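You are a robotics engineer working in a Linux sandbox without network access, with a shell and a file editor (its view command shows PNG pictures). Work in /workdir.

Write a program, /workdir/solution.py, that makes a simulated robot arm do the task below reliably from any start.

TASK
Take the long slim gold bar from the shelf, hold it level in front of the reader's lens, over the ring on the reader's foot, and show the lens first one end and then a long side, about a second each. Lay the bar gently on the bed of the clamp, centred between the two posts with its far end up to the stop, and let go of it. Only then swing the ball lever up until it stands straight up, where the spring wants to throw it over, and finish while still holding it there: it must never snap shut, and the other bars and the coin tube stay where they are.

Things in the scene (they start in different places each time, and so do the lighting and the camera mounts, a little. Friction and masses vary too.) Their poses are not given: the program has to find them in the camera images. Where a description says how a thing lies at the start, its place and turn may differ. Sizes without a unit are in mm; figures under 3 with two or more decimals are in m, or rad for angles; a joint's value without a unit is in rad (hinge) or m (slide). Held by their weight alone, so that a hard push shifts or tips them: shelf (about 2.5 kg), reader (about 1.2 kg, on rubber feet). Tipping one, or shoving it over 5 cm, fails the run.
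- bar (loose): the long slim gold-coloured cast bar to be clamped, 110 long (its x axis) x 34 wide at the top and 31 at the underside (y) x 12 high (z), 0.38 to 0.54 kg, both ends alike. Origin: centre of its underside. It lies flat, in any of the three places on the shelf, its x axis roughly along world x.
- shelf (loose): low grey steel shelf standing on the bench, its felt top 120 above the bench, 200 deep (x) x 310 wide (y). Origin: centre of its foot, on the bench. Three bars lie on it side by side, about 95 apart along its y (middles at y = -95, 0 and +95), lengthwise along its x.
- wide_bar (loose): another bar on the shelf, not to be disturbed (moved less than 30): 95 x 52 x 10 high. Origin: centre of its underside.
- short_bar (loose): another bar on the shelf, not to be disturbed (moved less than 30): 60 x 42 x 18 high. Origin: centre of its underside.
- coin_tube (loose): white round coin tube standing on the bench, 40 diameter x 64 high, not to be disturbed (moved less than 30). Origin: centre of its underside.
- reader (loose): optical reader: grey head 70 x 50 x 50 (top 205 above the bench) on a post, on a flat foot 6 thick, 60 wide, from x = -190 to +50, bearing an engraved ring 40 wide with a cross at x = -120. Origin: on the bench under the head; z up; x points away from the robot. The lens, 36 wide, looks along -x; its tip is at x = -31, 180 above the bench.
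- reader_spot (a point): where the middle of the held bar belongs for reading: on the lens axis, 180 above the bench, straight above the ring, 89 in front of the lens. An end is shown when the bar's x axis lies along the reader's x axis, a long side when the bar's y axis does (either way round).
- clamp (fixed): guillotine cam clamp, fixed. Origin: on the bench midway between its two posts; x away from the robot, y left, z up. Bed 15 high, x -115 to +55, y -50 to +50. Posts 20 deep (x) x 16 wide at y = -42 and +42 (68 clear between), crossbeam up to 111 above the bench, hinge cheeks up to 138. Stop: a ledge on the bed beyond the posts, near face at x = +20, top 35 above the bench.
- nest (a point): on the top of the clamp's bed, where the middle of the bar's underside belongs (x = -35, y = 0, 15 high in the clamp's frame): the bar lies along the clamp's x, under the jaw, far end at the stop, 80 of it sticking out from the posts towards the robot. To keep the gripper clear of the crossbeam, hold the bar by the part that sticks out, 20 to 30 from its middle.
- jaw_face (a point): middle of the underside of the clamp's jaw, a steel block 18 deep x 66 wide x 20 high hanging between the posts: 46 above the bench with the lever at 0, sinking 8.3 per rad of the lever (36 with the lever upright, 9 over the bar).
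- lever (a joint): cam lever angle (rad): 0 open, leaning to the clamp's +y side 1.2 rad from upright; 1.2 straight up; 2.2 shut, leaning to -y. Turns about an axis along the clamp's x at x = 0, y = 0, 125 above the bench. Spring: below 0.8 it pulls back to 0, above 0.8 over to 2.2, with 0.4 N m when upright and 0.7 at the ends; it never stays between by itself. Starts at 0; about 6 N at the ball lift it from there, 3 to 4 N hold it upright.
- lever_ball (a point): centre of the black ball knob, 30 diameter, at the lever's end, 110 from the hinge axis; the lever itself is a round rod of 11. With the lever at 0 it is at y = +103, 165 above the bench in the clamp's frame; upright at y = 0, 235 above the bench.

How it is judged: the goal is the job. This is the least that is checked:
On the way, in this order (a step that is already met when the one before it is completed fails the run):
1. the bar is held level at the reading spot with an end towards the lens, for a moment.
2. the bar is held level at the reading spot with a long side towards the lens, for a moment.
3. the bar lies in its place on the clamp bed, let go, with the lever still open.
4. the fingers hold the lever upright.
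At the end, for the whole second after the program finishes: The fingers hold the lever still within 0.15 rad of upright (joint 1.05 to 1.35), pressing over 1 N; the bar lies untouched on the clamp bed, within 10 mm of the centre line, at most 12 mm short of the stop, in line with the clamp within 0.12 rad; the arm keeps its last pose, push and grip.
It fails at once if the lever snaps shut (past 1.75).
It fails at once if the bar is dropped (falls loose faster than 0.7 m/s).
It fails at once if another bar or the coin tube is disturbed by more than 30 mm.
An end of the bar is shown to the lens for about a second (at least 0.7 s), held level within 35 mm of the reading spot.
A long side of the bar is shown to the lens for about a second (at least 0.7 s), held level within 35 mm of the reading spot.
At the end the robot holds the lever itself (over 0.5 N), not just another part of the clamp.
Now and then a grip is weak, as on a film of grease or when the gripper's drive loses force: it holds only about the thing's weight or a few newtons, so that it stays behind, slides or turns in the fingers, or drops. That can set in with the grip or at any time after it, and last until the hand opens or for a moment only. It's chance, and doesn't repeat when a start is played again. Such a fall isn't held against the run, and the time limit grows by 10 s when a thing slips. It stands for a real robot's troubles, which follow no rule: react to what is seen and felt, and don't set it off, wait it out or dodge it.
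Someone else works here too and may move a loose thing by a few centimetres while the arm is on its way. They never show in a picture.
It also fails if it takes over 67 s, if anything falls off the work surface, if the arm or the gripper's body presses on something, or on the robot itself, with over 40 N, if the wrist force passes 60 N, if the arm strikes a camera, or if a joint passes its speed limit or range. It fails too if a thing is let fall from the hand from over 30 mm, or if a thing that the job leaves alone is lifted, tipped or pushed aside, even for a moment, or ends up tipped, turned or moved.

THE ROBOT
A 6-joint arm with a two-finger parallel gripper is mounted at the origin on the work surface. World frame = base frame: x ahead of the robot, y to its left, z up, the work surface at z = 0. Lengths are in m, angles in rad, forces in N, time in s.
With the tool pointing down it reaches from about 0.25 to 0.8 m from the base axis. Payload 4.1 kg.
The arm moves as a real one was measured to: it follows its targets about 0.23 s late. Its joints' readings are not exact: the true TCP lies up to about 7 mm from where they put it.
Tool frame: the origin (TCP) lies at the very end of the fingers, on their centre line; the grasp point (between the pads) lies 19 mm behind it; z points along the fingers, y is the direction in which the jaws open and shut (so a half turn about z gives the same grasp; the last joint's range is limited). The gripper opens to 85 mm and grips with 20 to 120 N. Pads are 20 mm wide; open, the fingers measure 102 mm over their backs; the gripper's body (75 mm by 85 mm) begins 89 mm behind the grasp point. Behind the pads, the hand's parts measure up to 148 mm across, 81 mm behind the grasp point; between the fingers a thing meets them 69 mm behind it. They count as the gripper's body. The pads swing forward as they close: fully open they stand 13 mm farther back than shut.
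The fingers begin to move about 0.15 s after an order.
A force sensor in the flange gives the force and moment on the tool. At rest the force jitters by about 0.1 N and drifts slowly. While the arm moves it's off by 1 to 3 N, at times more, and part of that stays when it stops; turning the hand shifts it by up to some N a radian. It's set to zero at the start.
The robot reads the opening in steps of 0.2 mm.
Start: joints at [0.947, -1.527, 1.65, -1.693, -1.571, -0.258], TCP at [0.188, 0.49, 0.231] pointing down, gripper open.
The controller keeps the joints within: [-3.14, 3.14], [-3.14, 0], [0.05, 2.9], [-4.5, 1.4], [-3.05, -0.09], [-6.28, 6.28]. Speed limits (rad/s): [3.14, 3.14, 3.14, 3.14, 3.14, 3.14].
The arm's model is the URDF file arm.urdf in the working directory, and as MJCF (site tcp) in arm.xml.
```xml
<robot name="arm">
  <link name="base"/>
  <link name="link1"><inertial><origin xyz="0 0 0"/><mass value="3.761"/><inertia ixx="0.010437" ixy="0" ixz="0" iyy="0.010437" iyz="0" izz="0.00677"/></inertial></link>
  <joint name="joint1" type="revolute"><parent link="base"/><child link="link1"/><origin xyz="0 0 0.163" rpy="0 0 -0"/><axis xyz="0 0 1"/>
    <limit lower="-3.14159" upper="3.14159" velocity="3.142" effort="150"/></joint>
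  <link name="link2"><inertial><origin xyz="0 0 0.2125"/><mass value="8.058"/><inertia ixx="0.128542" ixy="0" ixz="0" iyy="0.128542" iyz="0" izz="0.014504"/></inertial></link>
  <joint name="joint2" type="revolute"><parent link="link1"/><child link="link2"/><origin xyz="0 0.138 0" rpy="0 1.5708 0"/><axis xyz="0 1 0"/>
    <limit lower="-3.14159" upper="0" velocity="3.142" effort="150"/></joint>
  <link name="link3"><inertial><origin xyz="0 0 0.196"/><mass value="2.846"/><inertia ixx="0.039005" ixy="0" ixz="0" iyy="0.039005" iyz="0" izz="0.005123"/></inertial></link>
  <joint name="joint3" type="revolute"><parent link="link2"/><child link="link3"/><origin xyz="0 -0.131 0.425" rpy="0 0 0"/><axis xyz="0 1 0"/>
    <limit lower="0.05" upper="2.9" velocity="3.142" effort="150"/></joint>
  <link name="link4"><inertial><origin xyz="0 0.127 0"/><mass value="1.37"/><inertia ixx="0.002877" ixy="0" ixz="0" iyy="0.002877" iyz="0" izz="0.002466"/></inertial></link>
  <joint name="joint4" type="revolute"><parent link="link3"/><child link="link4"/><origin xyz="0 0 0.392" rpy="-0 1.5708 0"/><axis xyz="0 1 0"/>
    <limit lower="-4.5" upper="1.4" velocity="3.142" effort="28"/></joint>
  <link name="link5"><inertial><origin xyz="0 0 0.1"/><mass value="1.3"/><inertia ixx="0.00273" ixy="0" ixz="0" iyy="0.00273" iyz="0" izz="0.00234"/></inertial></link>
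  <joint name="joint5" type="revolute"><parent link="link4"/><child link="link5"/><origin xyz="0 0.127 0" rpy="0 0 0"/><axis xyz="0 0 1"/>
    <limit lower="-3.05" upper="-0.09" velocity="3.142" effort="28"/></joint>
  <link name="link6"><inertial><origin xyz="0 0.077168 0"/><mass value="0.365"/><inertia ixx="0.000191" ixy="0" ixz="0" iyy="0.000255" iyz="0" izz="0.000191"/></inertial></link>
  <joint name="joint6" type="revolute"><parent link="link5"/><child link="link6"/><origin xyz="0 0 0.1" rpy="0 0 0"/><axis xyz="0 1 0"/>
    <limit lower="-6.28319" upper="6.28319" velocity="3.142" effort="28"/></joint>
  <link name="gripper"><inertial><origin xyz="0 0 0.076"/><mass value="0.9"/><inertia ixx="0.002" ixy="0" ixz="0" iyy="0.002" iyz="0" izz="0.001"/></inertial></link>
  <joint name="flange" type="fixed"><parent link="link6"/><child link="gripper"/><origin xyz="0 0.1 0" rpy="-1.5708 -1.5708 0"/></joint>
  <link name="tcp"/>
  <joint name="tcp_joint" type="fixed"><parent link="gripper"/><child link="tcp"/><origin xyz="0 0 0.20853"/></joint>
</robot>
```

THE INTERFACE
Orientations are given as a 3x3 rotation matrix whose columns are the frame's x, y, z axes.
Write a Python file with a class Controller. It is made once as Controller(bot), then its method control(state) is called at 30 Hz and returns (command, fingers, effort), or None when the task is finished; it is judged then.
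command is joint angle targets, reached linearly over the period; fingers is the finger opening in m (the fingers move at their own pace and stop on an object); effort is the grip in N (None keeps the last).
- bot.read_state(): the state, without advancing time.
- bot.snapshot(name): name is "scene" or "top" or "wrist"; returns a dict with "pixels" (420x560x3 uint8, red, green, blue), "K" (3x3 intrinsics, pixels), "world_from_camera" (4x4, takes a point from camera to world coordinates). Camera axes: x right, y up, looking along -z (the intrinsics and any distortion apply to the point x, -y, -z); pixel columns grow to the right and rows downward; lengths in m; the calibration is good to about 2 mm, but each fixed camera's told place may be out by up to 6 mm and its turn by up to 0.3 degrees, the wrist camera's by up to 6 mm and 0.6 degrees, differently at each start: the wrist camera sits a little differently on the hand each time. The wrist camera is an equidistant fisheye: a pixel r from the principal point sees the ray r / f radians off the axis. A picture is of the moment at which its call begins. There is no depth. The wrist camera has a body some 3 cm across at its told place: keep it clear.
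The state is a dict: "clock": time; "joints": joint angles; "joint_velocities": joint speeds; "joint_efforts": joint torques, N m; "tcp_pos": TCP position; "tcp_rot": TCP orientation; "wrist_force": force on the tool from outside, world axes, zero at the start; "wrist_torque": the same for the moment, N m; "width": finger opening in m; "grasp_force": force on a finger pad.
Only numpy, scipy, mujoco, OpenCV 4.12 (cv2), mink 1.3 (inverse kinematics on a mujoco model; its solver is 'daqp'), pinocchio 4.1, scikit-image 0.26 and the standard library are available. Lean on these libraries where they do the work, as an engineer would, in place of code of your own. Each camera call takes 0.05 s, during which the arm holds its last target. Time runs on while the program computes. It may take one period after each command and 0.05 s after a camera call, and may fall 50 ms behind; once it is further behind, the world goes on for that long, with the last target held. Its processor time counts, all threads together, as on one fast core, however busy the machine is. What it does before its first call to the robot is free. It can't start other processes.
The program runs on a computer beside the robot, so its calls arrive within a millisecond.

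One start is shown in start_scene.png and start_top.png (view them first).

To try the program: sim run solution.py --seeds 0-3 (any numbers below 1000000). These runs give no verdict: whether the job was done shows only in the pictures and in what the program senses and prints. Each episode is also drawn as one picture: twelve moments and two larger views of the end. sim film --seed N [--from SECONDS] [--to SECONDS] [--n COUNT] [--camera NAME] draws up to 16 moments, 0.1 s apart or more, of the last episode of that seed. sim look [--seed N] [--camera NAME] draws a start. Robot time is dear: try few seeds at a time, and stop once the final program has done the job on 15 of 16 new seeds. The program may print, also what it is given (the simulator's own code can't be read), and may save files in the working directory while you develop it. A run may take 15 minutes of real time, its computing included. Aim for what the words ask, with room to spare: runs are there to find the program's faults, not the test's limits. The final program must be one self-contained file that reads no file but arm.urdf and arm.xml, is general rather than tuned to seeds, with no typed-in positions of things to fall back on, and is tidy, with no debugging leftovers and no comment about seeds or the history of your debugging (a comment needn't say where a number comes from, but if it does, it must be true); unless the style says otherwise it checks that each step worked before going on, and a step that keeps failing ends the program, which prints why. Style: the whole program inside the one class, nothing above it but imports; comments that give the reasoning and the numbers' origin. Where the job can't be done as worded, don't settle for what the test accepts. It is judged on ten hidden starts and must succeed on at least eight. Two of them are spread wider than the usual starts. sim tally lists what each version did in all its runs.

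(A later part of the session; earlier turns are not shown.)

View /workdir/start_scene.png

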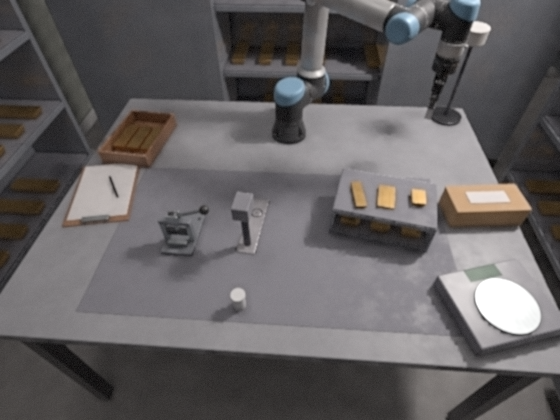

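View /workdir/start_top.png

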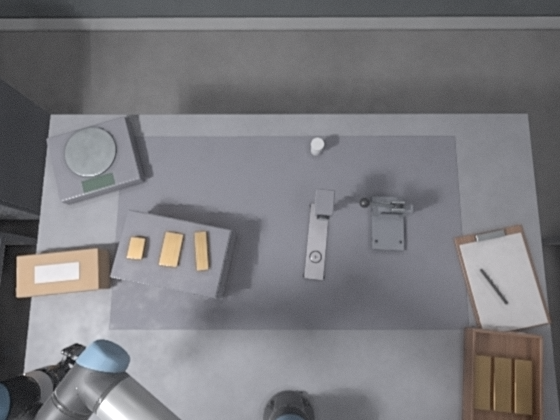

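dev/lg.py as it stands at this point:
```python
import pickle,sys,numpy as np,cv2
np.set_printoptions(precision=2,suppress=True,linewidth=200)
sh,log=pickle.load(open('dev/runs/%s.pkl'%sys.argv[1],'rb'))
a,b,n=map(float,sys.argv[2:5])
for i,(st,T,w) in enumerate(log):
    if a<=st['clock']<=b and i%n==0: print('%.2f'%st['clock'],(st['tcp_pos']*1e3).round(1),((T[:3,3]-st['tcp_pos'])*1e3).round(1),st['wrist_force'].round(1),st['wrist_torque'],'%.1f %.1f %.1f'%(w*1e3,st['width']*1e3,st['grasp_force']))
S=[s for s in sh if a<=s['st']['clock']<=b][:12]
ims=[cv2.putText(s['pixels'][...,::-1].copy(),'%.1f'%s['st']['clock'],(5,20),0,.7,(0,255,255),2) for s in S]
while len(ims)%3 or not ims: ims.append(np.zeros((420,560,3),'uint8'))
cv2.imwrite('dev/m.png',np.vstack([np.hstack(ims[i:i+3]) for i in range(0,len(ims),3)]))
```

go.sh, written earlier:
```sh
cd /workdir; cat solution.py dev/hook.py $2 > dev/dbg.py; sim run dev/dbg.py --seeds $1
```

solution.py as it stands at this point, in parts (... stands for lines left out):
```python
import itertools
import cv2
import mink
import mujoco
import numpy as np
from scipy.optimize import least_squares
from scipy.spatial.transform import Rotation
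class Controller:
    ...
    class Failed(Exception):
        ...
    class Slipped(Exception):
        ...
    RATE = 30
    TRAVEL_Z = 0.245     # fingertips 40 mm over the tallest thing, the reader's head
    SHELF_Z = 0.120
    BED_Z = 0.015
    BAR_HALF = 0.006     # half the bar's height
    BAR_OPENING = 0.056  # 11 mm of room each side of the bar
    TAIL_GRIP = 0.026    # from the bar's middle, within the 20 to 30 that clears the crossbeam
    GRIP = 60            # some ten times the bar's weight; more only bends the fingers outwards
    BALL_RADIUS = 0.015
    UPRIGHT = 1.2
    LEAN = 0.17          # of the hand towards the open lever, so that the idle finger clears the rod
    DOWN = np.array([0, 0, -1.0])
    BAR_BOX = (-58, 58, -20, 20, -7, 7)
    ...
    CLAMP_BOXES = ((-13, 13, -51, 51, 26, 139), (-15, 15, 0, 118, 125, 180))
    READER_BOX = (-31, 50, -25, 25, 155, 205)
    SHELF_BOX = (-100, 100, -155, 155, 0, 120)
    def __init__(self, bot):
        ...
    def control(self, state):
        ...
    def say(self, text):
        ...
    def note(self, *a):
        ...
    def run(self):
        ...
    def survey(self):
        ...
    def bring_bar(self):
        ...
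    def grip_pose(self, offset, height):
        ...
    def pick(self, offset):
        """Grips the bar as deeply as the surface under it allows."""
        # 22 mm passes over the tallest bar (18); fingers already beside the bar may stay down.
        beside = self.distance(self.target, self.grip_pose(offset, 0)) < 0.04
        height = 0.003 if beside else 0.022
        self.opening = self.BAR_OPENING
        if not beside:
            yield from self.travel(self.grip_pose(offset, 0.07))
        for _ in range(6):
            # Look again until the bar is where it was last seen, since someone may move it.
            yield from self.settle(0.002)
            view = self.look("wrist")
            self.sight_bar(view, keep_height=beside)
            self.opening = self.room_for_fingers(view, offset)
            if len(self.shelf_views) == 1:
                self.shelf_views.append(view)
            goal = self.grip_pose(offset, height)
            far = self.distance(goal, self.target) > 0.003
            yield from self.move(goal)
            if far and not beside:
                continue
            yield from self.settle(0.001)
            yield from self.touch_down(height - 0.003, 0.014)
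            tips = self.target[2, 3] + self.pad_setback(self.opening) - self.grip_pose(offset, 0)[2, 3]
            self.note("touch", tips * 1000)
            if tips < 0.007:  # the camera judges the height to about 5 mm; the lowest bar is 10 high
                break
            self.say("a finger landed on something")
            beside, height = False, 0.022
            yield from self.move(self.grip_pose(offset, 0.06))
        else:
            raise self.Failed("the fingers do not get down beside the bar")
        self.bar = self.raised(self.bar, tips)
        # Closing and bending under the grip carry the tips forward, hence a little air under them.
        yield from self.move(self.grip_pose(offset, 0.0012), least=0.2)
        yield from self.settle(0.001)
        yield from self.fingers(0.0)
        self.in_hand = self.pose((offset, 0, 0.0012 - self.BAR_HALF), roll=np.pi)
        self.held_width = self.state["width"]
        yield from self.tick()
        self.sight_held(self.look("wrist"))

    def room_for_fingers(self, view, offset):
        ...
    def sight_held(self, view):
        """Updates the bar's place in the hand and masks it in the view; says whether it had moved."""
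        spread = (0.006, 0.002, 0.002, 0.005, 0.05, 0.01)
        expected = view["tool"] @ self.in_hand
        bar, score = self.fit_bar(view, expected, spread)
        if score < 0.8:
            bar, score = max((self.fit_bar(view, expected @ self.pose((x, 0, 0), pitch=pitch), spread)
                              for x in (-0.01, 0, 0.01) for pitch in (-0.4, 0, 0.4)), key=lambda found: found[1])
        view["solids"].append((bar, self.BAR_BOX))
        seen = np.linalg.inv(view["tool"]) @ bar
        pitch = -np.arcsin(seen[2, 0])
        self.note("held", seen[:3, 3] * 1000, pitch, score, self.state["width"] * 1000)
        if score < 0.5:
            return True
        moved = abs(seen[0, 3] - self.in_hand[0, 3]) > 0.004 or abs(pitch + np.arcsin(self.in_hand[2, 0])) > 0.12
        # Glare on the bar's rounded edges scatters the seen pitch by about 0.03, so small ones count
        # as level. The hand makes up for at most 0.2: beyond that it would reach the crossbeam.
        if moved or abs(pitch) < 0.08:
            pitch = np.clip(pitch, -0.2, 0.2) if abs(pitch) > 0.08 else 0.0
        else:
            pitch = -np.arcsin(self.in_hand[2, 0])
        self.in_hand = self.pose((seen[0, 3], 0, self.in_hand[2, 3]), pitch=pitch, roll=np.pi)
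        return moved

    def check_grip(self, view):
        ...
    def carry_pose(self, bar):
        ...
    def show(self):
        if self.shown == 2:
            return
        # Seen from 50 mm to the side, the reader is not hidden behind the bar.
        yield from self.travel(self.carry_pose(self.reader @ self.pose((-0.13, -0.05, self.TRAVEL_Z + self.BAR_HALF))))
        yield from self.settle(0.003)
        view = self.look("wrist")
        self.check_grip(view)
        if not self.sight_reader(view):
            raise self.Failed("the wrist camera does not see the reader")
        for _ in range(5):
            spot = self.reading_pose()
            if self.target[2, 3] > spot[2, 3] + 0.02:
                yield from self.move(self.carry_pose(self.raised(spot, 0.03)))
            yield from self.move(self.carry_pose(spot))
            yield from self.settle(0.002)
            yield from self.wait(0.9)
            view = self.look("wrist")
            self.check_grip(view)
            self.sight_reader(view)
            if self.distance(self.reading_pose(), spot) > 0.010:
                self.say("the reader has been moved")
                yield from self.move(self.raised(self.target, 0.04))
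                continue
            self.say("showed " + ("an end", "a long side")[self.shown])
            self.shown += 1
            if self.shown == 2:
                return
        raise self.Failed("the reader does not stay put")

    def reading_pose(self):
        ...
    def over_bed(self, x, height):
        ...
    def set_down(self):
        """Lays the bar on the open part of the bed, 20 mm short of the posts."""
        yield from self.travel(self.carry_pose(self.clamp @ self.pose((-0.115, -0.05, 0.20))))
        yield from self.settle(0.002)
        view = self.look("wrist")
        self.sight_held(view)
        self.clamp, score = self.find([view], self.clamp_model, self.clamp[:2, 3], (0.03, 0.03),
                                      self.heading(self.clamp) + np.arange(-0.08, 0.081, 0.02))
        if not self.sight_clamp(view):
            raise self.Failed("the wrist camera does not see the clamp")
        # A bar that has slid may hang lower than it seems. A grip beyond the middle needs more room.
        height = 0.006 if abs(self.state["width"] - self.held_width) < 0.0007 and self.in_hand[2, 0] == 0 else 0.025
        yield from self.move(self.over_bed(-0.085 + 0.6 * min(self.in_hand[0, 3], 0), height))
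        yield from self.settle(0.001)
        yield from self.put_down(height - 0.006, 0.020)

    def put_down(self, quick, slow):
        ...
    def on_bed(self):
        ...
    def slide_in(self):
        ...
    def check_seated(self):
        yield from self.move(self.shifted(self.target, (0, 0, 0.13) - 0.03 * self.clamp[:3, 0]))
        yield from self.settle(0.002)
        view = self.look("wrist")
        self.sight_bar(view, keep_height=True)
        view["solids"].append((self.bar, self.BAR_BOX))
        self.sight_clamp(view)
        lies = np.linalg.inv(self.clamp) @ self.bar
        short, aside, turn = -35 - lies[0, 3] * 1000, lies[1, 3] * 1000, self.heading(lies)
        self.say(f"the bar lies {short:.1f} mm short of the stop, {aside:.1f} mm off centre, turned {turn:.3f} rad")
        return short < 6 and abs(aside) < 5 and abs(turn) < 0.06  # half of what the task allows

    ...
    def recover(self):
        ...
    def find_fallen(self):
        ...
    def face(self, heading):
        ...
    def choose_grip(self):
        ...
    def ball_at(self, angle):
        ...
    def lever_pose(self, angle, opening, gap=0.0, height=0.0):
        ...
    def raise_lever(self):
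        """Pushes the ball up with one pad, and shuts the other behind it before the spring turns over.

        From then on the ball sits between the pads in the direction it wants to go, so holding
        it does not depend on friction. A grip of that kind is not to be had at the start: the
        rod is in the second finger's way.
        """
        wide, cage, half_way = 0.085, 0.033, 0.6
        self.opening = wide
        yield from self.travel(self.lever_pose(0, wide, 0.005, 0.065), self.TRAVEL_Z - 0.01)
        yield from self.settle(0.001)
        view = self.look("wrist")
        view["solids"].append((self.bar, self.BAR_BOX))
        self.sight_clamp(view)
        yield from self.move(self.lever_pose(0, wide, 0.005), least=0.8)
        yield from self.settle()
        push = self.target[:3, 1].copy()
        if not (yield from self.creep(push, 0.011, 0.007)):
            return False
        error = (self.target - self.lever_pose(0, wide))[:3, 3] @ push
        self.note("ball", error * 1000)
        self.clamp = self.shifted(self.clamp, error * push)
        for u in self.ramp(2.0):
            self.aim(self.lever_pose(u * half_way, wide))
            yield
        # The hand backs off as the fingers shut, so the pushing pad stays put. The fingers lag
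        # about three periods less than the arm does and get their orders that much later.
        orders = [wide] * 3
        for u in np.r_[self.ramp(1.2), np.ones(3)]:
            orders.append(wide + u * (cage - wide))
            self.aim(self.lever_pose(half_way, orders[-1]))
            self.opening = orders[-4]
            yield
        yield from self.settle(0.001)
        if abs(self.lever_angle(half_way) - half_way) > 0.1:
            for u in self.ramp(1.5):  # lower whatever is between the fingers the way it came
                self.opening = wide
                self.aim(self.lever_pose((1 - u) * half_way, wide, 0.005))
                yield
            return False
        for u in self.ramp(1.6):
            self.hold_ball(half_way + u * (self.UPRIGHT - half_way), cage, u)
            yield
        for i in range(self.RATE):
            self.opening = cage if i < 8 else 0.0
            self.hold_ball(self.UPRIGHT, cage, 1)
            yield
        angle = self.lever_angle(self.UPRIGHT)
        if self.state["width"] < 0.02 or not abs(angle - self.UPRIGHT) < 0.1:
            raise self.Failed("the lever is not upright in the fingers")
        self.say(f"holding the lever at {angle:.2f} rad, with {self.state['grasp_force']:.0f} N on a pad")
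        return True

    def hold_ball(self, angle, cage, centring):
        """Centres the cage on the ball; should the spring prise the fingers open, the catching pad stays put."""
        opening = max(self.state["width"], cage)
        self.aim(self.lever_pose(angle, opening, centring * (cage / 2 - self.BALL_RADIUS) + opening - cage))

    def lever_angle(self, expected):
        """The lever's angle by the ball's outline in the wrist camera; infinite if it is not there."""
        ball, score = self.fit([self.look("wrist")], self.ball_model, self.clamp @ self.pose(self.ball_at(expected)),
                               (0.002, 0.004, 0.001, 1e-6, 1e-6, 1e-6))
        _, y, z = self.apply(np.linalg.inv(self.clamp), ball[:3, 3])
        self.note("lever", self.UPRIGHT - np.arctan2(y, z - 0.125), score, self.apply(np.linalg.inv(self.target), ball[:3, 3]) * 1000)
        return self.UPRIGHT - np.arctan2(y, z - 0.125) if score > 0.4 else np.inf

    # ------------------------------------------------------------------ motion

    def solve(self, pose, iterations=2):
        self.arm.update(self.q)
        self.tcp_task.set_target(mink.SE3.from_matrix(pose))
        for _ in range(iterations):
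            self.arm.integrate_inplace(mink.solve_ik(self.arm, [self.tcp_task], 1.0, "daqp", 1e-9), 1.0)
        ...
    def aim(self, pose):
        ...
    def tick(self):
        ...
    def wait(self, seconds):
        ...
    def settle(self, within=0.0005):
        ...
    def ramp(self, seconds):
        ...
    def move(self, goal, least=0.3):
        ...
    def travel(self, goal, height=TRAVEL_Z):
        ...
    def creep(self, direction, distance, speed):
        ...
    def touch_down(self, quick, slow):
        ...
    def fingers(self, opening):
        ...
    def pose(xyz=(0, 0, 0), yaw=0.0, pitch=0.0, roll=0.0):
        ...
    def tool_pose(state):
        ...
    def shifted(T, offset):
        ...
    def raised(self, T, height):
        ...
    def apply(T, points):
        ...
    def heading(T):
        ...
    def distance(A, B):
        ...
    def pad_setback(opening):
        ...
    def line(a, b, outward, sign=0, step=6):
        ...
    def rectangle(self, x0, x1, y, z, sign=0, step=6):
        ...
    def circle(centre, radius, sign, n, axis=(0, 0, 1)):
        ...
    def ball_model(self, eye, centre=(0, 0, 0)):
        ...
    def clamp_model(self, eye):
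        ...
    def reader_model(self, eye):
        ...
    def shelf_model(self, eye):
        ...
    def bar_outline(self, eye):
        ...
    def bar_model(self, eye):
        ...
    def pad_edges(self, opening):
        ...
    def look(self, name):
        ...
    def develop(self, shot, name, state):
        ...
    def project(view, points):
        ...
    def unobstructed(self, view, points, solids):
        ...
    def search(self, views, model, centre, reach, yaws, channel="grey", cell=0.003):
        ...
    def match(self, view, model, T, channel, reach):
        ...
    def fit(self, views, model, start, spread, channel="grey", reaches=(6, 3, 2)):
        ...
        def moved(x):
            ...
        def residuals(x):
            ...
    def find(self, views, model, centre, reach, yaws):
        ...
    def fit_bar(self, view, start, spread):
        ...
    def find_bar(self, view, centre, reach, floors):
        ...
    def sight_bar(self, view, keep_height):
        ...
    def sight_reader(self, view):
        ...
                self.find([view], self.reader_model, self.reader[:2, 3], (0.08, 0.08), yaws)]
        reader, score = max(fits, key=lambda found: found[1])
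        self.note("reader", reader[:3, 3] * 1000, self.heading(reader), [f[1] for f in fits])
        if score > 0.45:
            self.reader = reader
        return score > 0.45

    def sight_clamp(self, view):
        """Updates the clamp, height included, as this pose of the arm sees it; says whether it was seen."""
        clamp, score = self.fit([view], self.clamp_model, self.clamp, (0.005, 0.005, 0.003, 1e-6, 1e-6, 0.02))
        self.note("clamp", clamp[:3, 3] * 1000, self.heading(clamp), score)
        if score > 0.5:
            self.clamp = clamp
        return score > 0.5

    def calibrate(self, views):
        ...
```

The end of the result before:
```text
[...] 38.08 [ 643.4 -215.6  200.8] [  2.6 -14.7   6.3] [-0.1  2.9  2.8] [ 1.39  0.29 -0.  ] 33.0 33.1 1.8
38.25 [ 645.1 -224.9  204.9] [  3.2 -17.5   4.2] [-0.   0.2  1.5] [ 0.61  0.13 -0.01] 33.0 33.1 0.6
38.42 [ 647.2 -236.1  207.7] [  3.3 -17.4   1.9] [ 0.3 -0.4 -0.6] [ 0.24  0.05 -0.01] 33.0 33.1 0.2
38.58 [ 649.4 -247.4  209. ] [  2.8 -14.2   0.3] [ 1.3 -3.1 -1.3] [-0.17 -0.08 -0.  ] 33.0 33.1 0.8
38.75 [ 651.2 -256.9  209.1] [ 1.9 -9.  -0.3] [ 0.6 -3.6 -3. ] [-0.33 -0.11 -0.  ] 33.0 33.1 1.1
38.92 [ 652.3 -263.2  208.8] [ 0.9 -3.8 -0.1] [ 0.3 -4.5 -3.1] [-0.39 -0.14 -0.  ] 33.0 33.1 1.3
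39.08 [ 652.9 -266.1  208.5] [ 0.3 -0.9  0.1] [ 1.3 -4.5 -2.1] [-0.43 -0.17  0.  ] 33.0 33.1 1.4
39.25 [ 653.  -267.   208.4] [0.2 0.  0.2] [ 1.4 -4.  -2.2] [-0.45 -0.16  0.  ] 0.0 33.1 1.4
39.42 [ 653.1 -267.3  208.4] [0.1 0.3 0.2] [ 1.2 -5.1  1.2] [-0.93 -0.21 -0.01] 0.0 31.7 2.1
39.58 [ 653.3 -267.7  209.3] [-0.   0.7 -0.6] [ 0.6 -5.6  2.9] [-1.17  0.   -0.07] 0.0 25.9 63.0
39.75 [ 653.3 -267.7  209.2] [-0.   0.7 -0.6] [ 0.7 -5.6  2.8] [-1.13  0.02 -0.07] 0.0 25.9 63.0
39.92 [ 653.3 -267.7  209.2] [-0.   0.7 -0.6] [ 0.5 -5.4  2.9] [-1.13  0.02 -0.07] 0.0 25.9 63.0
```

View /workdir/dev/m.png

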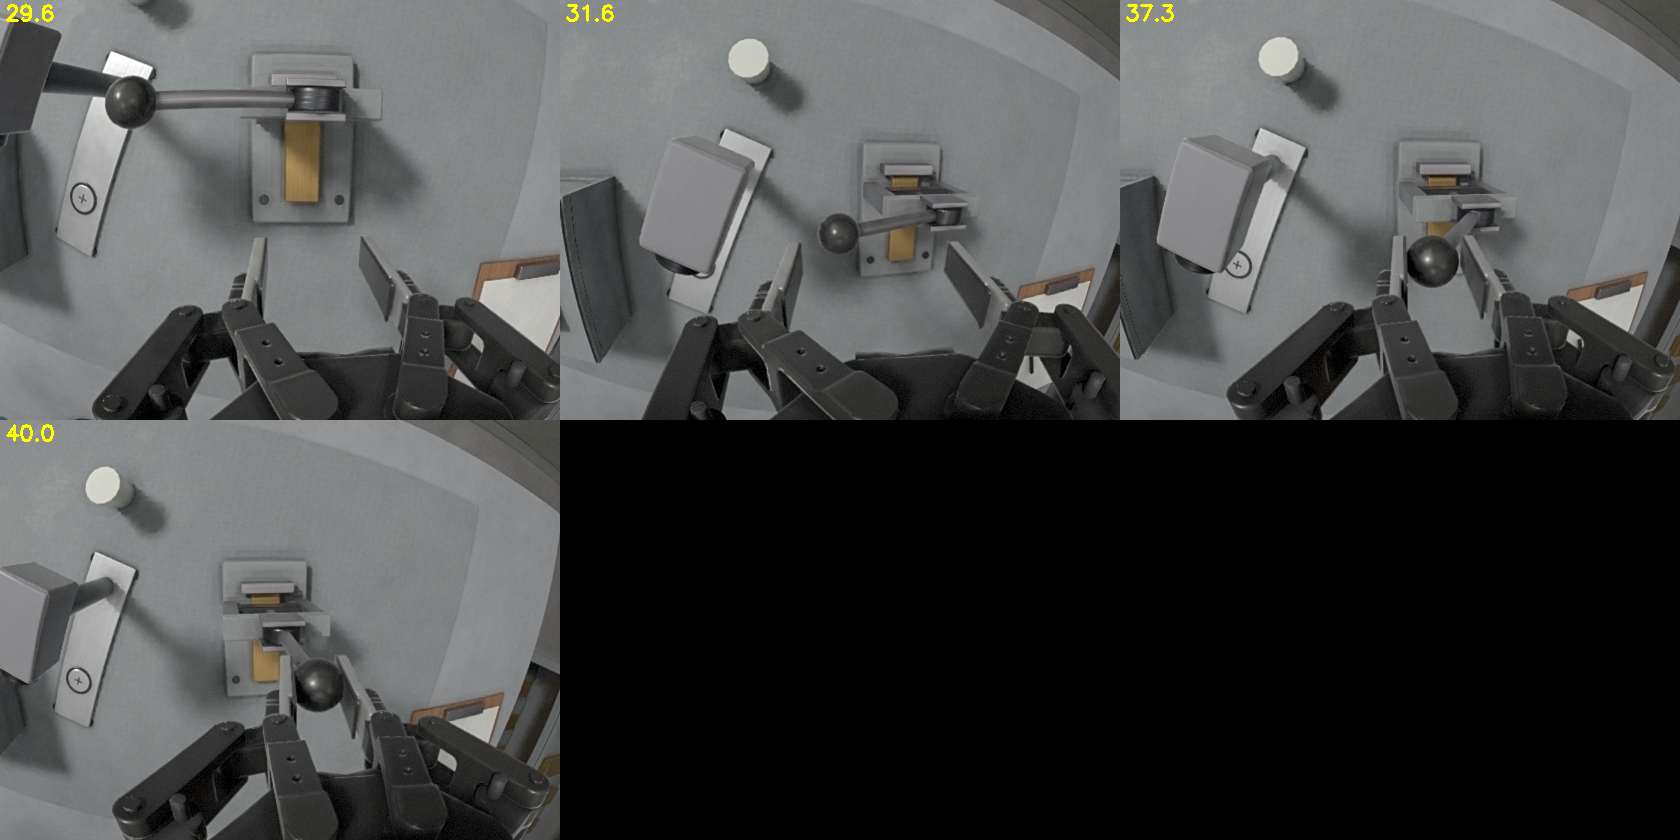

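```bash
cd /workdir; python - <<'E'
s=open('solution.py').read()
def rep(a,b):
    global s
    assert s.count(a)==1,a
    s=s.replace(a,b)
rep('''        view = self.look("wrist")
        view["solids"].append((self.bar, self.BAR_BOX))
        self.sight_clamp(view)
        yield from self.move(self.lever_pose(0, wide''','''        seen = self.sight_ball(0)
        if seen is None:
            raise self.Failed("the wrist camera does not see the lever's ball")
        self.clamp = self.clamp @ self.pose(seen - self.ball_at(0))
        yield from self.move(self.lever_pose(0, wide''')
a=s.index('            for u in self.ramp(1.5):');b=s.index('            return False\n        for u in self.ramp(1.6)')
s=s[:a]+'''            # Short of the dead point, the spring takes the lever back to open by itself.
            yield from self.move(self.shifted(self.target, (0, 0, 0.03) - 0.015 * push), least=1.0)
'''+s[b:]
a=s.index('    def lever_angle');b=s.index('    # ------------------------------------------------------------------ motion')
s=s[:a]+'''    def sight_ball(self, angle):
        """The ball's centre in the clamp's frame, looked for at the lever angle given; None if it is not there."""
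        view = self.look("wrist")
        ball, score = max((self.fit([view], self.ball_model, self.clamp @ self.pose(self.ball_at(angle) + (0, y, 0)),
                                    (0.004, 0.004, 1e-6, 1e-6, 1e-6, 1e-6)) for y in (0, -0.004, 0.004)), key=lambda found: found[1])
        self.note("ball", (self.apply(np.linalg.inv(self.clamp), ball[:3, 3]) - self.ball_at(angle)) * 1000, score)
        return self.apply(np.linalg.inv(self.clamp), ball[:3, 3]) if score > 0.4 else None

    def lever_angle(self, expected):
        ball = self.sight_ball(expected)
        return np.inf if ball is None else self.UPRIGHT - np.arctan2(ball[1], ball[2] - 0.125)

'''+s[b:]
rep('''        if moved or abs(pitch) < 0.08:
            pitch = np.clip(pitch, -0.2, 0.2) if abs(pitch) > 0.08 else 0.0
        else:
            pitch = -np.arcsin(self.in_hand[2, 0])
''','''        pitch = np.clip(pitch, -0.2, 0.2) if abs(pitch) > 0.08 else 0.0
''')
rep('''        self.sight_clamp(view)
        lies =''','''        self.sight_clamp(view, keep_height=True)
        lies =''')
rep('if not self.sight_clamp(view):','if not self.sight_clamp(view, keep_height=False):')
rep('''def sight_clamp(self, view):
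        """Updates the clamp, height included, as this pose of the arm sees it; says whether it was seen."""
        clamp, score = self.fit([view], self.clamp_model, self.clamp, (0.005, 0.005, 0.003, 1e-6, 1e-6, 0.02))''','''def sight_clamp(self, view, keep_height):
        """Updates the clamp as this pose of the arm sees it; says whether it was seen."""
        spread = (0.005, 0.005, 1e-6 if keep_height else 0.003, 1e-6, 1e-6, 0.02)
        clamp, score = self.fit([view], self.clamp_model, self.clamp, spread)''')
rep("self.clamp, score = self.find([view]","self.clamp, _ = self.find([view]")
open('solution.py','w').write(s)
E
for s in 46 69 6 48; do bash dev/go.sh $s > dev/o_$s.txt; done; cat dev/o_{46,69,6,48}.txt | grep -v -e 'held' -e find
```

```text
seed 46: ran (41.4 s, 0.68 s of it while the program computed)
  peaks (forces smoothed over 0.04 s; joint_speed as a share of its limit): {'wrist_N': 13.51, 'joint_speed': 0.6}
  printed:
      1.1     mount [ 1.19 -3.6  -1.1 ] 0.944
      4.1     bar [513.11  64.66 128.12] -0.462 0.0 1.0
      4.9     bar [512.6   64.9  127.57] -0.464 0.0 1.0
      8.1     touch -2.244
     11.6     reader [ 683.4 -103.9   -0. ] -0.137 [0.87 0.87]
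     13.7     reader [ 683.7  -103.24   -0.  ] -0.129 [0.67 0.67]
     13.7 s  showed an end
     16.3     reader [ 681.55 -102.78    0.  ] -0.141 [0.77 0.78]
     16.3 s  showed a long side
     19.1     clamp [ 641.8  -269.84   -1.25] 0.053 0.907
     21.2     down [ 556.69 -274.37   21.29]
     21.6     bar [ 556.67 -273.7    21.29] 0.052 0.0 1.0
     23.7     touch -0.829
     28.1     down [ 605.85 -271.76   21.4 ]
     29.6     bar [ 606.51 -271.7    21.4 ] 0.045 -0.0 1.0
     29.6     clamp [ 641.12 -269.98   -0.54] 0.054 0.85
     29.6 s  the bar lies -0.3 mm short of the stop, 0.2 mm off centre, turned -0.009 rad
     31.7     ball [-0.27  0.33 -0.  ] 0.972
     34.1     ball 0.557
     37.4     ball [0.04 1.44 0.  ] 1.0
     40.0     ball [ 0.16 -1.08 -0.  ] 0.45
     40.0 s  holding the lever at 1.21 rad, with 62 N on a pad
    dev/runs/214601177.pkl
seed 46 drawn, picture: /workdir/pics/film_16_46.png
1 run
seed 69: ran (41.17 s, 0.58 s of it while the program computed)
  peaks (forces smoothed over 0.04 s; joint_speed as a share of its limit): {'wrist_N': 20.58, 'joint_speed': 0.6}; upsets: ['reader was moved 24 mm at 10.7 s']
  printed:
      1.1     mount [-0.11 -4.58 -1.78] 0.931
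      3.4     bar [452.27 299.44 128.39] -0.081 0.0 0.988
      4.2     bar [451.95 299.62 127.84] -0.082 0.0 1.0
      7.4     touch -2.502
     11.2     reader [699.62 -17.85  -0.  ] 0.008 [0.41 0.84]
     13.3     reader [699.71 -17.02  -0.  ] 0.013 [0.8 0.8]
     13.3 s  showed an end
     15.9     reader [700.21 -17.67  -0.  ] -0.002 [0.71 0.66]
     15.9 s  showed a long side
     19.0     clamp [ 550.11 -154.56   -2.01] -0.115 0.928
     21.0     down [ 465.55 -144.8    21.3 ]
     21.4     bar [ 465.06 -144.63   21.3 ] -0.109 0.0 1.0
     23.5     touch -0.832
     28.0     down [ 514.7  -150.48   21.37]
     29.5     bar [ 515.15 -150.99   21.37] -0.116 0.0 1.0
     29.5     clamp [ 549.78 -154.22   -0.53] -0.117 0.815
     29.5 s  the bar lies -0.2 mm short of the stop, -0.8 mm off centre, turned 0.001 rad
     31.6     ball [-0.15  0.64 -0.  ] 0.861
     33.9     ball 0.06
     37.2     ball [ 0.15  1.12 -0.  ] 1.0
     39.8     ball [ 0.42 -0.93 -0.  ] 0.45
     39.8 s  holding the lever at 1.21 rad, with 61 N on a pad
    dev/runs/214644314.pkl
seed 69 drawn, picture: /workdir/pics/film_17_69.png
1 run
seed 6: ran (40.76 s, 0.71 s of it while the program computed)
  peaks (forces smoothed over 0.04 s; joint_speed as a share of its limit): {'wrist_N': 17.66, 'joint_speed': 0.6}
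  printed:
      1.1     mount [-1.13 -0.03 -3.36] 0.897
      3.3     bar [506.3  217.69 123.23] 0.261 0.0 1.0
      4.1     bar [505.66 217.85 125.42] 0.262 0.0 1.0
      7.1     touch -0.007
     10.7     reader [707.68  10.39  -0.  ] 0.051 [0.83 0.84]
     12.8     reader [707.07  10.44  -0.  ] 0.054 [0.63 0.58]
     12.8 s  showed an end
     15.4     reader [705.82  10.71  -0.  ] 0.051 [0.63 0.62]
     15.4 s  showed a long side
     18.3     clamp [ 635.98 -198.34   -0.83] 0.114 0.901
     20.5     down [ 551.36 -208.05   21.41]
     20.9     bar [ 551.26 -207.32   21.41] 0.113 -0.0 1.0
     23.0     touch -0.993
     27.4     down [ 600.17 -202.45   21.33]
     29.0     bar [ 600.86 -202.28   21.33] 0.107 0.0 1.0
     29.0     clamp [ 635.22 -198.35   -0.59] 0.114 0.773
     29.0 s  the bar lies -0.4 mm short of the stop, -0.0 mm off centre, turned -0.007 rad
     31.1     ball [-0.39 -0.02 -0.  ] 1.0
     33.5     ball 0.602
     36.8     ball [ 0.16  1.34 -0.  ] 1.0
     39.4     ball [ 0.32 -0.73 -0.  ] 0.65
     39.4 s  holding the lever at 1.21 rad, with 62 N on a pad
    dev/runs/214687443.pkl
seed 6 drawn, picture: /workdir/pics/film_18_6.png
1 run
seed 48: ran (50.8 s, 0.8 s of it while the program computed)
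  peaks (forces smoothed over 0.04 s; joint_speed as a share of its limit): {'wrist_N': 23.09, 'joint_speed': 0.6}; upsets: ['reader was moved 16 mm at 19.9 s']
  printed:
      1.1     mount [ 4.57 -5.54  0.26] 0.832
      3.5     bar [484.01  81.85 127.42] 0.139 0.0 1.0
      4.3     bar [483.7   81.93 127.18] 0.137 0.0 1.0
      7.5     touch -1.958
      8.9 s  the bar slipped: the fingers are empty
     10.4     reader [ 644.15 -115.54   -0.  ] -0.255 [0.86 0.85]
     10.4 s  found the bar again at [0.49 0.08 0.13]
     10.4     grip 15.0 0 0.135
     11.8     bar [484.25  81.93 127.96] 0.136 0.0 0.988
     12.7     bar [483.82  81.99 127.42] 0.135 0.0 1.0
     15.8     touch -2.192
     19.4     reader [ 644.86 -115.68   -0.  ] -0.253 [0.83 0.84]
     21.4     reader [ 655.35 -102.67   -0.  ] -0.245 [0.23 0.76]
     21.4 s  the reader has been moved
     23.7     reader [ 656.07 -103.26   -0.  ] -0.246 [0.71 0.45]
     23.7 s  showed an end
     26.3     reader [ 655.02 -101.55   -0.  ] -0.255 [0.75 0.76]
     26.3 s  showed a long side
     29.1     clamp [ 555.3  -218.81   -2.89] -0.073 0.895
     31.0     down [ 470.27 -212.57   21.13]
     31.5     bar [ 470.07 -212.38   21.13] -0.071 0.0 1.0
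     33.6     touch -0.74
     37.6     down [ 518.58 -216.11   23.46]
     39.1     bar [ 520.81 -216.71   23.46] -0.075 0.0 0.982
     39.1     clamp [ 554.1  -219.06   -0.61] -0.074 0.786
     39.1 s  the bar lies -1.6 mm short of the stop, -0.1 mm off centre, turned -0.001 rad
     41.2     ball [ 0.    0.29 -0.  ] 0.972
     43.5     ball -0.035
     46.8     ball [-0.1   0.97 -0.  ] 0.95
     49.5     ball [-0.01 -1.17  0.  ] 0.5
     49.5 s  holding the lever at 1.21 rad, with 61 N on a pad
    dev/runs/214742995.pkl
seed 48 drawn, picture: /workdir/pics/film_19_48.png
1 run
```

```bash
cd /workdir; cat > dev/pk.py <<'E'
import pickle,sys,numpy as np
from scipy.ndimage import median_filter
for r in sys.argv[1:]:
    sh,log=pickle.load(open('dev/runs/%s.pkl'%r,'rb'))
    F=np.array([l[0]['wrist_force'] for l in log]);t=np.array([l[0]['clock'] for l in log])
    d=np.linalg.norm(F-median_filter(F,(61,1)),axis=1);o=[]
    for k in range(4):
        i=d.argmax();o.append('%.1fs:%.0fN'%(t[i],d[i]));d[max(0,i-20):i+20]=0
    print(r,o)
E
python dev/pk.py 214644314 214687443 214742995; python dev/lg.py 214742995 36.6 38 2;python dev/lg.py 214742995 7.8 9.2 2; python dev/lg.py 214644314 33.6 38 4
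```

View /workdir/pics/film_19_48.png

```text
214644314 ['23.6s:25N', '24.3s:24N', '8.2s:19N', '7.5s:12N']
214687443 ['23.1s:20N', '23.8s:19N', '7.9s:15N', '7.1s:11N']
214742995 ['33.6s:27N', '34.4s:21N', '16.6s:20N', '8.3s:19N']
36.63 [ 491.6 -214.1   21.9] [ 2.1 -0.1 -0. ] [-3.5 -0.5 -0.1] [-0.01 -0.15  0.03] 0.0 27.9 59.6
36.70 [ 492.1 -214.2   21.9] [ 2.1 -0.1 -0. ] [-3.  -0.8 -0.3] [-0.   -0.15  0.02] 0.0 27.9 59.6
36.77 [ 492.5 -214.2   21.9] [-0.2  0.   0. ] [-6.2 -0.9  0.2] [0.03 0.75 0.04] 0.0 27.9 59.7
36.83 [ 492.6 -214.2   21.7] [-0.5  0.   0.2] [-9.6 -0.5  0.4] [0.07 1.7  0.05] 0.0 27.9 59.7
36.90 [ 492.5 -214.2   21.7] [-0.9  0.1  0.2] [-8.1 -0.7  0.8] [0.04 1.27 0.05] 0.0 27.9 59.7
36.97 [ 492.4 -214.3   21.7] [-0.9  0.1  0.2] [-5.8 -1.4  0.1] [-0.07  0.56  0.03] 0.0 27.9 59.7
37.03 [ 492.3 -214.3   21.9] [-0.8  0.1  0. ] [-3.1 -1.2 -0.5] [-0.12 -0.21  0.02] 0.0 27.9 59.7
37.10 [ 492.2 -214.2   21.9] [-0.7  0.1 -0. ] [-1.7 -0.9 -0.5] [-0.07 -0.61  0.02] 0.0 27.9 59.7
37.17 [ 492.  -214.2   22. ] [-0.5  0.1 -0.1] [-1.5 -1.3 -0.8] [-0.05 -0.6   0.03] 0.0 27.9 59.6
37.23 [ 491.9 -214.2   21.9] [-0.4  0.  -0.6] [-1.9 -0.9 -0.5] [-0.04 -0.6   0.02] 0.0 27.9 59.6
37.30 [ 491.8 -214.2   21.9] [-0.3  0.  -1.1] [-1.8 -1.1 -0.7] [-0.03 -0.6   0.02] 0.0 27.9 59.6
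37.37 [ 491.7 -214.2   21.8] [-0.2  0.  -1.5] [-1.4 -0.7 -0.3] [-0.01 -0.62  0.02] 0.0 27.9 59.7
37.43 [ 491.7 -214.2   21.5] [-0.2  0.  -1.8] [-2.  -0.8  0.3] [ 0.01 -0.52  0.03] 0.0 27.9 59.7
37.50 [ 491.7 -214.2   21.2] [-0.2  0.  -2. ] [-2.6 -0.7  1.4] [ 0.05 -0.34  0.04] 0.0 27.9 59.7
37.57 [ 491.6 -214.2   20.8] [-0.1  0.1  0.2] [-3.2 -0.1  2.5] [ 0.11 -0.13  0.04] 0.0 27.9 59.8
37.63 [ 491.6 -214.2   20.3] [-0.1  0.1  0.6] [-3.6 -0.2  2.9] [ 0.1  -0.16  0.05] 56.0 27.9 59.9
37.70 [ 491.6 -214.2   20.3] [-0.1  0.1  0.6] [-3.7 -0.   3. ] [ 0.11 -0.17  0.05] 56.0 27.9 59.9
37.77 [ 491.6 -214.2   20.6] [-0.1  0.1  0.4] [-3.  -0.1  2.6] [ 0.06 -0.38  0.04] 56.0 29.5 41.8
37.83 [ 491.5 -214.1   20.7] [-0.   0.   0.3] [-2.2 -0.7  0.2] [ 0.   -0.18  0.03] 56.0 39.0 0.0
37.90 [ 491.5 -214.1   20.8] [-0.   0.   0.2] [-2.1 -0.4 -0.1] [ 0.01 -0.18  0.03] 56.0 48.9 0.0
37.97 [ 491.5 -214.1   20.8] [-0.   0.   0.1] [-2.2 -0.4  0.4] [ 0.01 -0.18  0.02] 56.0 55.8 0.0
7.86 [483.7  81.9 118.7] [-0.   0.   1.8] [-1.2 -0.7 -0.2] [ 0.01 -0.03  0.02] 56.0 56.0 0.0
7.92 [483.7  81.9 119.4] [-0.   0.   1.1] [-1.3 -0.6 -0.1] [ 0.01 -0.02  0.02] 56.0 56.0 0.0
7.99 [483.7  81.9 119.8] [-0.   0.   0.6] [-1.5 -0.2  0. ] [ 0.01 -0.02  0.02] 0.0 56.0 0.0
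8.06 [483.7  81.9 120.1] [-0.   0.   0.4] [-1.6 -0.3 -0.1] [ 0.01 -0.02  0.02] 0.0 56.0 0.0
8.12 [483.7  81.9 120.2] [-0.  -0.   0.2] [-1.5 -0.6  0. ] [ 0.01 -0.03  0.03] 0.0 54.6 0.0
8.19 [483.7  81.9 120.3] [-0.   0.   0.1] [-1.1 -0.5 -0.1] [ 0.01 -0.03  0.02] 0.0 45.1 0.0
8.26 [483.7  81.9 120.4] [-0.  -0.   0.1] [-1.4 -0.2 -0.4] [ 0.   -0.03  0.02] 0.0 35.0 0.0
8.32 [484.1  81.9 121. ] [-0.4  0.  -0.6] [-2.4 -0.9  5.8] [0.   0.32 0.03] 0.0 27.9 60.3
8.39 [484.1  81.9 121. ] [-0.4  0.  -0.6] [-2.8 -0.7  8.1] [0.01 0.42 0.04] 0.0 27.9 60.5
8.46 [484.1  81.9 121. ] [-0.4  0.  -0.3] [-2.8 -0.5  8. ] [0.02 0.39 0.03] 0.0 27.9 60.5
8.57 [484.   81.9 120.8] [-0.3  0.   3.4] [-1.1 -0.7 -2.2] [ 0.01 -0.12  0.03] 0.0 30.9 25.0
8.64 [483.8  81.9 120.7] [-0.1  0.  10.6] [-1.  -0.7 -2. ] [-0.01 -0.21  0.01] 0.0 31.1 19.7
8.71 [483.6  81.9 121.6] [ 0.1  0.  15.5] [-0.9 -1.6 -2.1] [-0.13 -0.06  0.03] 0.0 31.1 19.4
8.78 [483.5  81.9 124.3] [ 0.2  0.  14.1] [-0.8 -1.3 -2.3] [-0.13 -0.05  0.02] 0.0 30.5 24.8
8.84 [483.6  81.9 128.3] [ 0.1  0.  10.1] [-1.  -0.3 -2.4] [-0.09 -0.04  0.02] 0.0 29.9 25.9
8.91 [483.8  81.9 132. ] [-0.1  0.   6.5] [-2.2 -0.7 -0.3] [ 0.02 -0.03  0.03] 0.0 22.8 0.0
8.97 [483.8  81.9 134.5] [-0.1  0.   4.9] [-2.7 -0.8 -0.5] [ 0.03 -0.04  0.03] 56.0 6.5 0.0
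9.04 [483.8  81.9 136.2] [-0.1  0.   9.3] [-2.3 -0.7 -0.5] [ 0.01 -0.04  0.02] 56.0 0.0 0.0
9.11 [483.7  81.9 137.5] [-0.   0.  20.6] [-1.9 -0.9 -0.5] [ 0.02 -0.04  0.02] 56.0 1.4 0.0
9.18 [483.6  81.9 140.1] [ 0.1 -0.  36.1] [-2.1 -0.7 -1.5] [ 0.01 -0.03  0.03] 56.0 10.9 0.0
33.60 [557.9 -83.2 135.1] [-0.2 -1.8  0.3] [-3.   0.4  0.6] [ 0.3  -0.01  0.06] 85.0 84.9 0.0
33.73 [557.8 -84.1 135.2] [-0.2 -1.8  0.3] [-3.6  0.6  0.6] [ 0.3  -0.01  0.07] 85.0 84.9 0.0
33.87 [557.8 -84.7 135.3] [ 0.   0.3 -0. ] [-2.6  4.8 -0. ] [ 1.35 -0.19  0.07] 85.0 84.9 1.9
34.00 [557.8 -84.6 135.3] [0.  0.1 0.3] [-3.   4.3  0.1] [ 1.27 -0.21  0.07] 85.0 84.9 1.8
34.13 [557.8 -84.5 135.4] [-0.  -0.6  1.8] [-2.6  2.6 -0.7] [ 0.8  -0.2   0.07] 85.0 84.9 1.0
34.27 [557.6 -84.6 135.9] [-0.  -1.6  4.5] [-2.7  3.  -3.2] [ 0.98 -0.21  0.07] 85.0 84.9 1.5
34.40 [557.5 -84.9 137.6] [-0.1 -3.   7.7] [-2.1  4.  -4.5] [ 1.22 -0.3   0.06] 85.0 84.9 2.0
34.53 [557.4 -86.1 140.9] [-0.3 -4.6 10.7] [-2.2  3.7 -4. ] [ 1.25 -0.29  0.06] 85.0 84.9 2.1
34.67 [557.2 -88.  145.9] [-0.5 -6.3 13.1] [-2.7  4.4 -4.1] [ 1.37 -0.26  0.07] 85.0 84.9 2.2
34.80 [556.9 -90.7 152.2] [-0.8 -8.  14.6] [-3.2  5.2 -3.5] [ 1.53 -0.21  0.06] 85.0 84.9 2.5
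34.93 [556.5 -94.3 159.3] [-1.  -9.4 14.9] [-3.8  5.6 -3.4] [ 1.66 -0.16  0.07] 85.0 84.9 2.7
35.07 [556.1 -98.7 166.9] [ -1.1 -10.1  14.2] [-3.3  5.4 -3.3] [ 1.71 -0.11  0.06] 85.0 84.9 2.7
35.20 [ 555.5 -103.5  174.1] [ -1.1 -10.1  12.5] [-3.6  5.4 -1.8] [ 1.67 -0.07  0.06] 85.0 84.9 2.5
35.33 [ 555.  -108.5  180.7] [-1.1 -9.2 10.2] [-3.3  4.3 -0.9] [ 1.52 -0.05  0.07] 85.0 84.9 2.3
35.47 [ 554.4 -113.1  186.1] [-0.9 -7.5  7.2] [-2.5  3.9 -1.1] [ 1.33 -0.08  0.07] 85.0 84.9 1.9
35.60 [ 554.  -117.   190.1] [-0.6 -5.4  4.5] [-3.2  3.7 -0.3] [ 1.31 -0.07  0.07] 85.0 84.9 1.8
35.73 [ 553.7 -119.7  192.7] [-0.4 -3.3  2.4] [-3.5  4.4  1.5] [ 1.47 -0.06  0.07] 85.0 84.9 2.0
35.87 [ 553.5 -121.4  194.1] [-0.2 -1.7  1. ] [-3.2  5.   1.7] [ 1.59 -0.03  0.06] 85.0 84.9 2.2
36.00 [ 553.5 -122.1  194.8] [-0.1 -0.4  0.7] [-3.4  4.8  2.1] [ 1.62 -0.03  0.06] 84.9 84.9 2.2
36.13 [ 553.4 -122.2  195.1] [0.2 2.1 1.6] [-3.   3.4 -0.1] [ 1.17 -0.18  0.06] 83.2 84.9 1.6
36.27 [ 553.4 -121.4  195.7] [0.7 5.5 3. ] [-2.7  1.5 -1.9] [ 0.71 -0.13  0.06] 78.0 84.1 0.9
36.40 [ 553.7 -118.7  197. ] [1.1 8.3 3.6] [-3.2  3.3  0.1] [ 1.03 -0.04  0.06] 69.5 80.2 1.3
36.53 [ 554.2 -114.5  198.8] [1.2 9.7 3.2] [-2.5  4.3  0.3] [ 1.45 -0.02  0.06] 59.0 72.9 1.9
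36.67 [ 554.9 -109.3  200.5] [1.1 9.2 2.2] [-3.8  5.8  2.3] [2.01 0.16 0.04] 48.5 63.2 2.7
36.80 [ 555.6 -103.9  201.8] [0.8 6.9 1. ] [-4.9  9.3  4.9] [2.91 0.43 0.02] 40.0 52.5 4.0
36.93 [556.1 -99.4 202.7] [0.4 3.8 0.2] [-4.8 11.   8.3] [ 3.3   0.49 -0.01] 34.8 43.0 4.6
37.07 [556.5 -96.5 203.2] [-0.   1.  -0.2] [-4.6 10.1  6.7] [3.03 0.3  0.01] 33.1 36.2 4.2
37.25 [556.7 -95.1 203.3] [-0.2 -0.4 -0.4] [-3.8  8.6  6.7] [2.61 0.18 0.02] 33.0 33.3 3.6
37.38 [556.7 -94.8 203.2] [-0.3 -1.6  0.3] [-3.9  7.5  5.5] [2.33 0.05 0.04] 33.0 33.1 3.2
37.52 [556.7 -95.1 203.4] [-0.6 -3.9  1.8] [-3.4  7.5  5. ] [2.34 0.01 0.04] 33.0 33.1 3.2
37.65 [556.6 -96.3 204.3] [-1.  -7.5  3.8] [-4.1  8.4  6.2] [2.64 0.19 0.03] 33.0 33.1 3.7
37.78 [556.3 -99.3 206.3] [ -1.5 -11.4   5.5] [-4.   6.6  5. ] [ 2.1  -0.11  0.07] 33.0 33.1 2.9
37.92 [ 555.6 -104.7  209.1] [ -1.9 -14.8   6.3] [-2.9  4.5  3.2] [ 1.43 -0.16  0.07] 33.0 33.1 1.8
```

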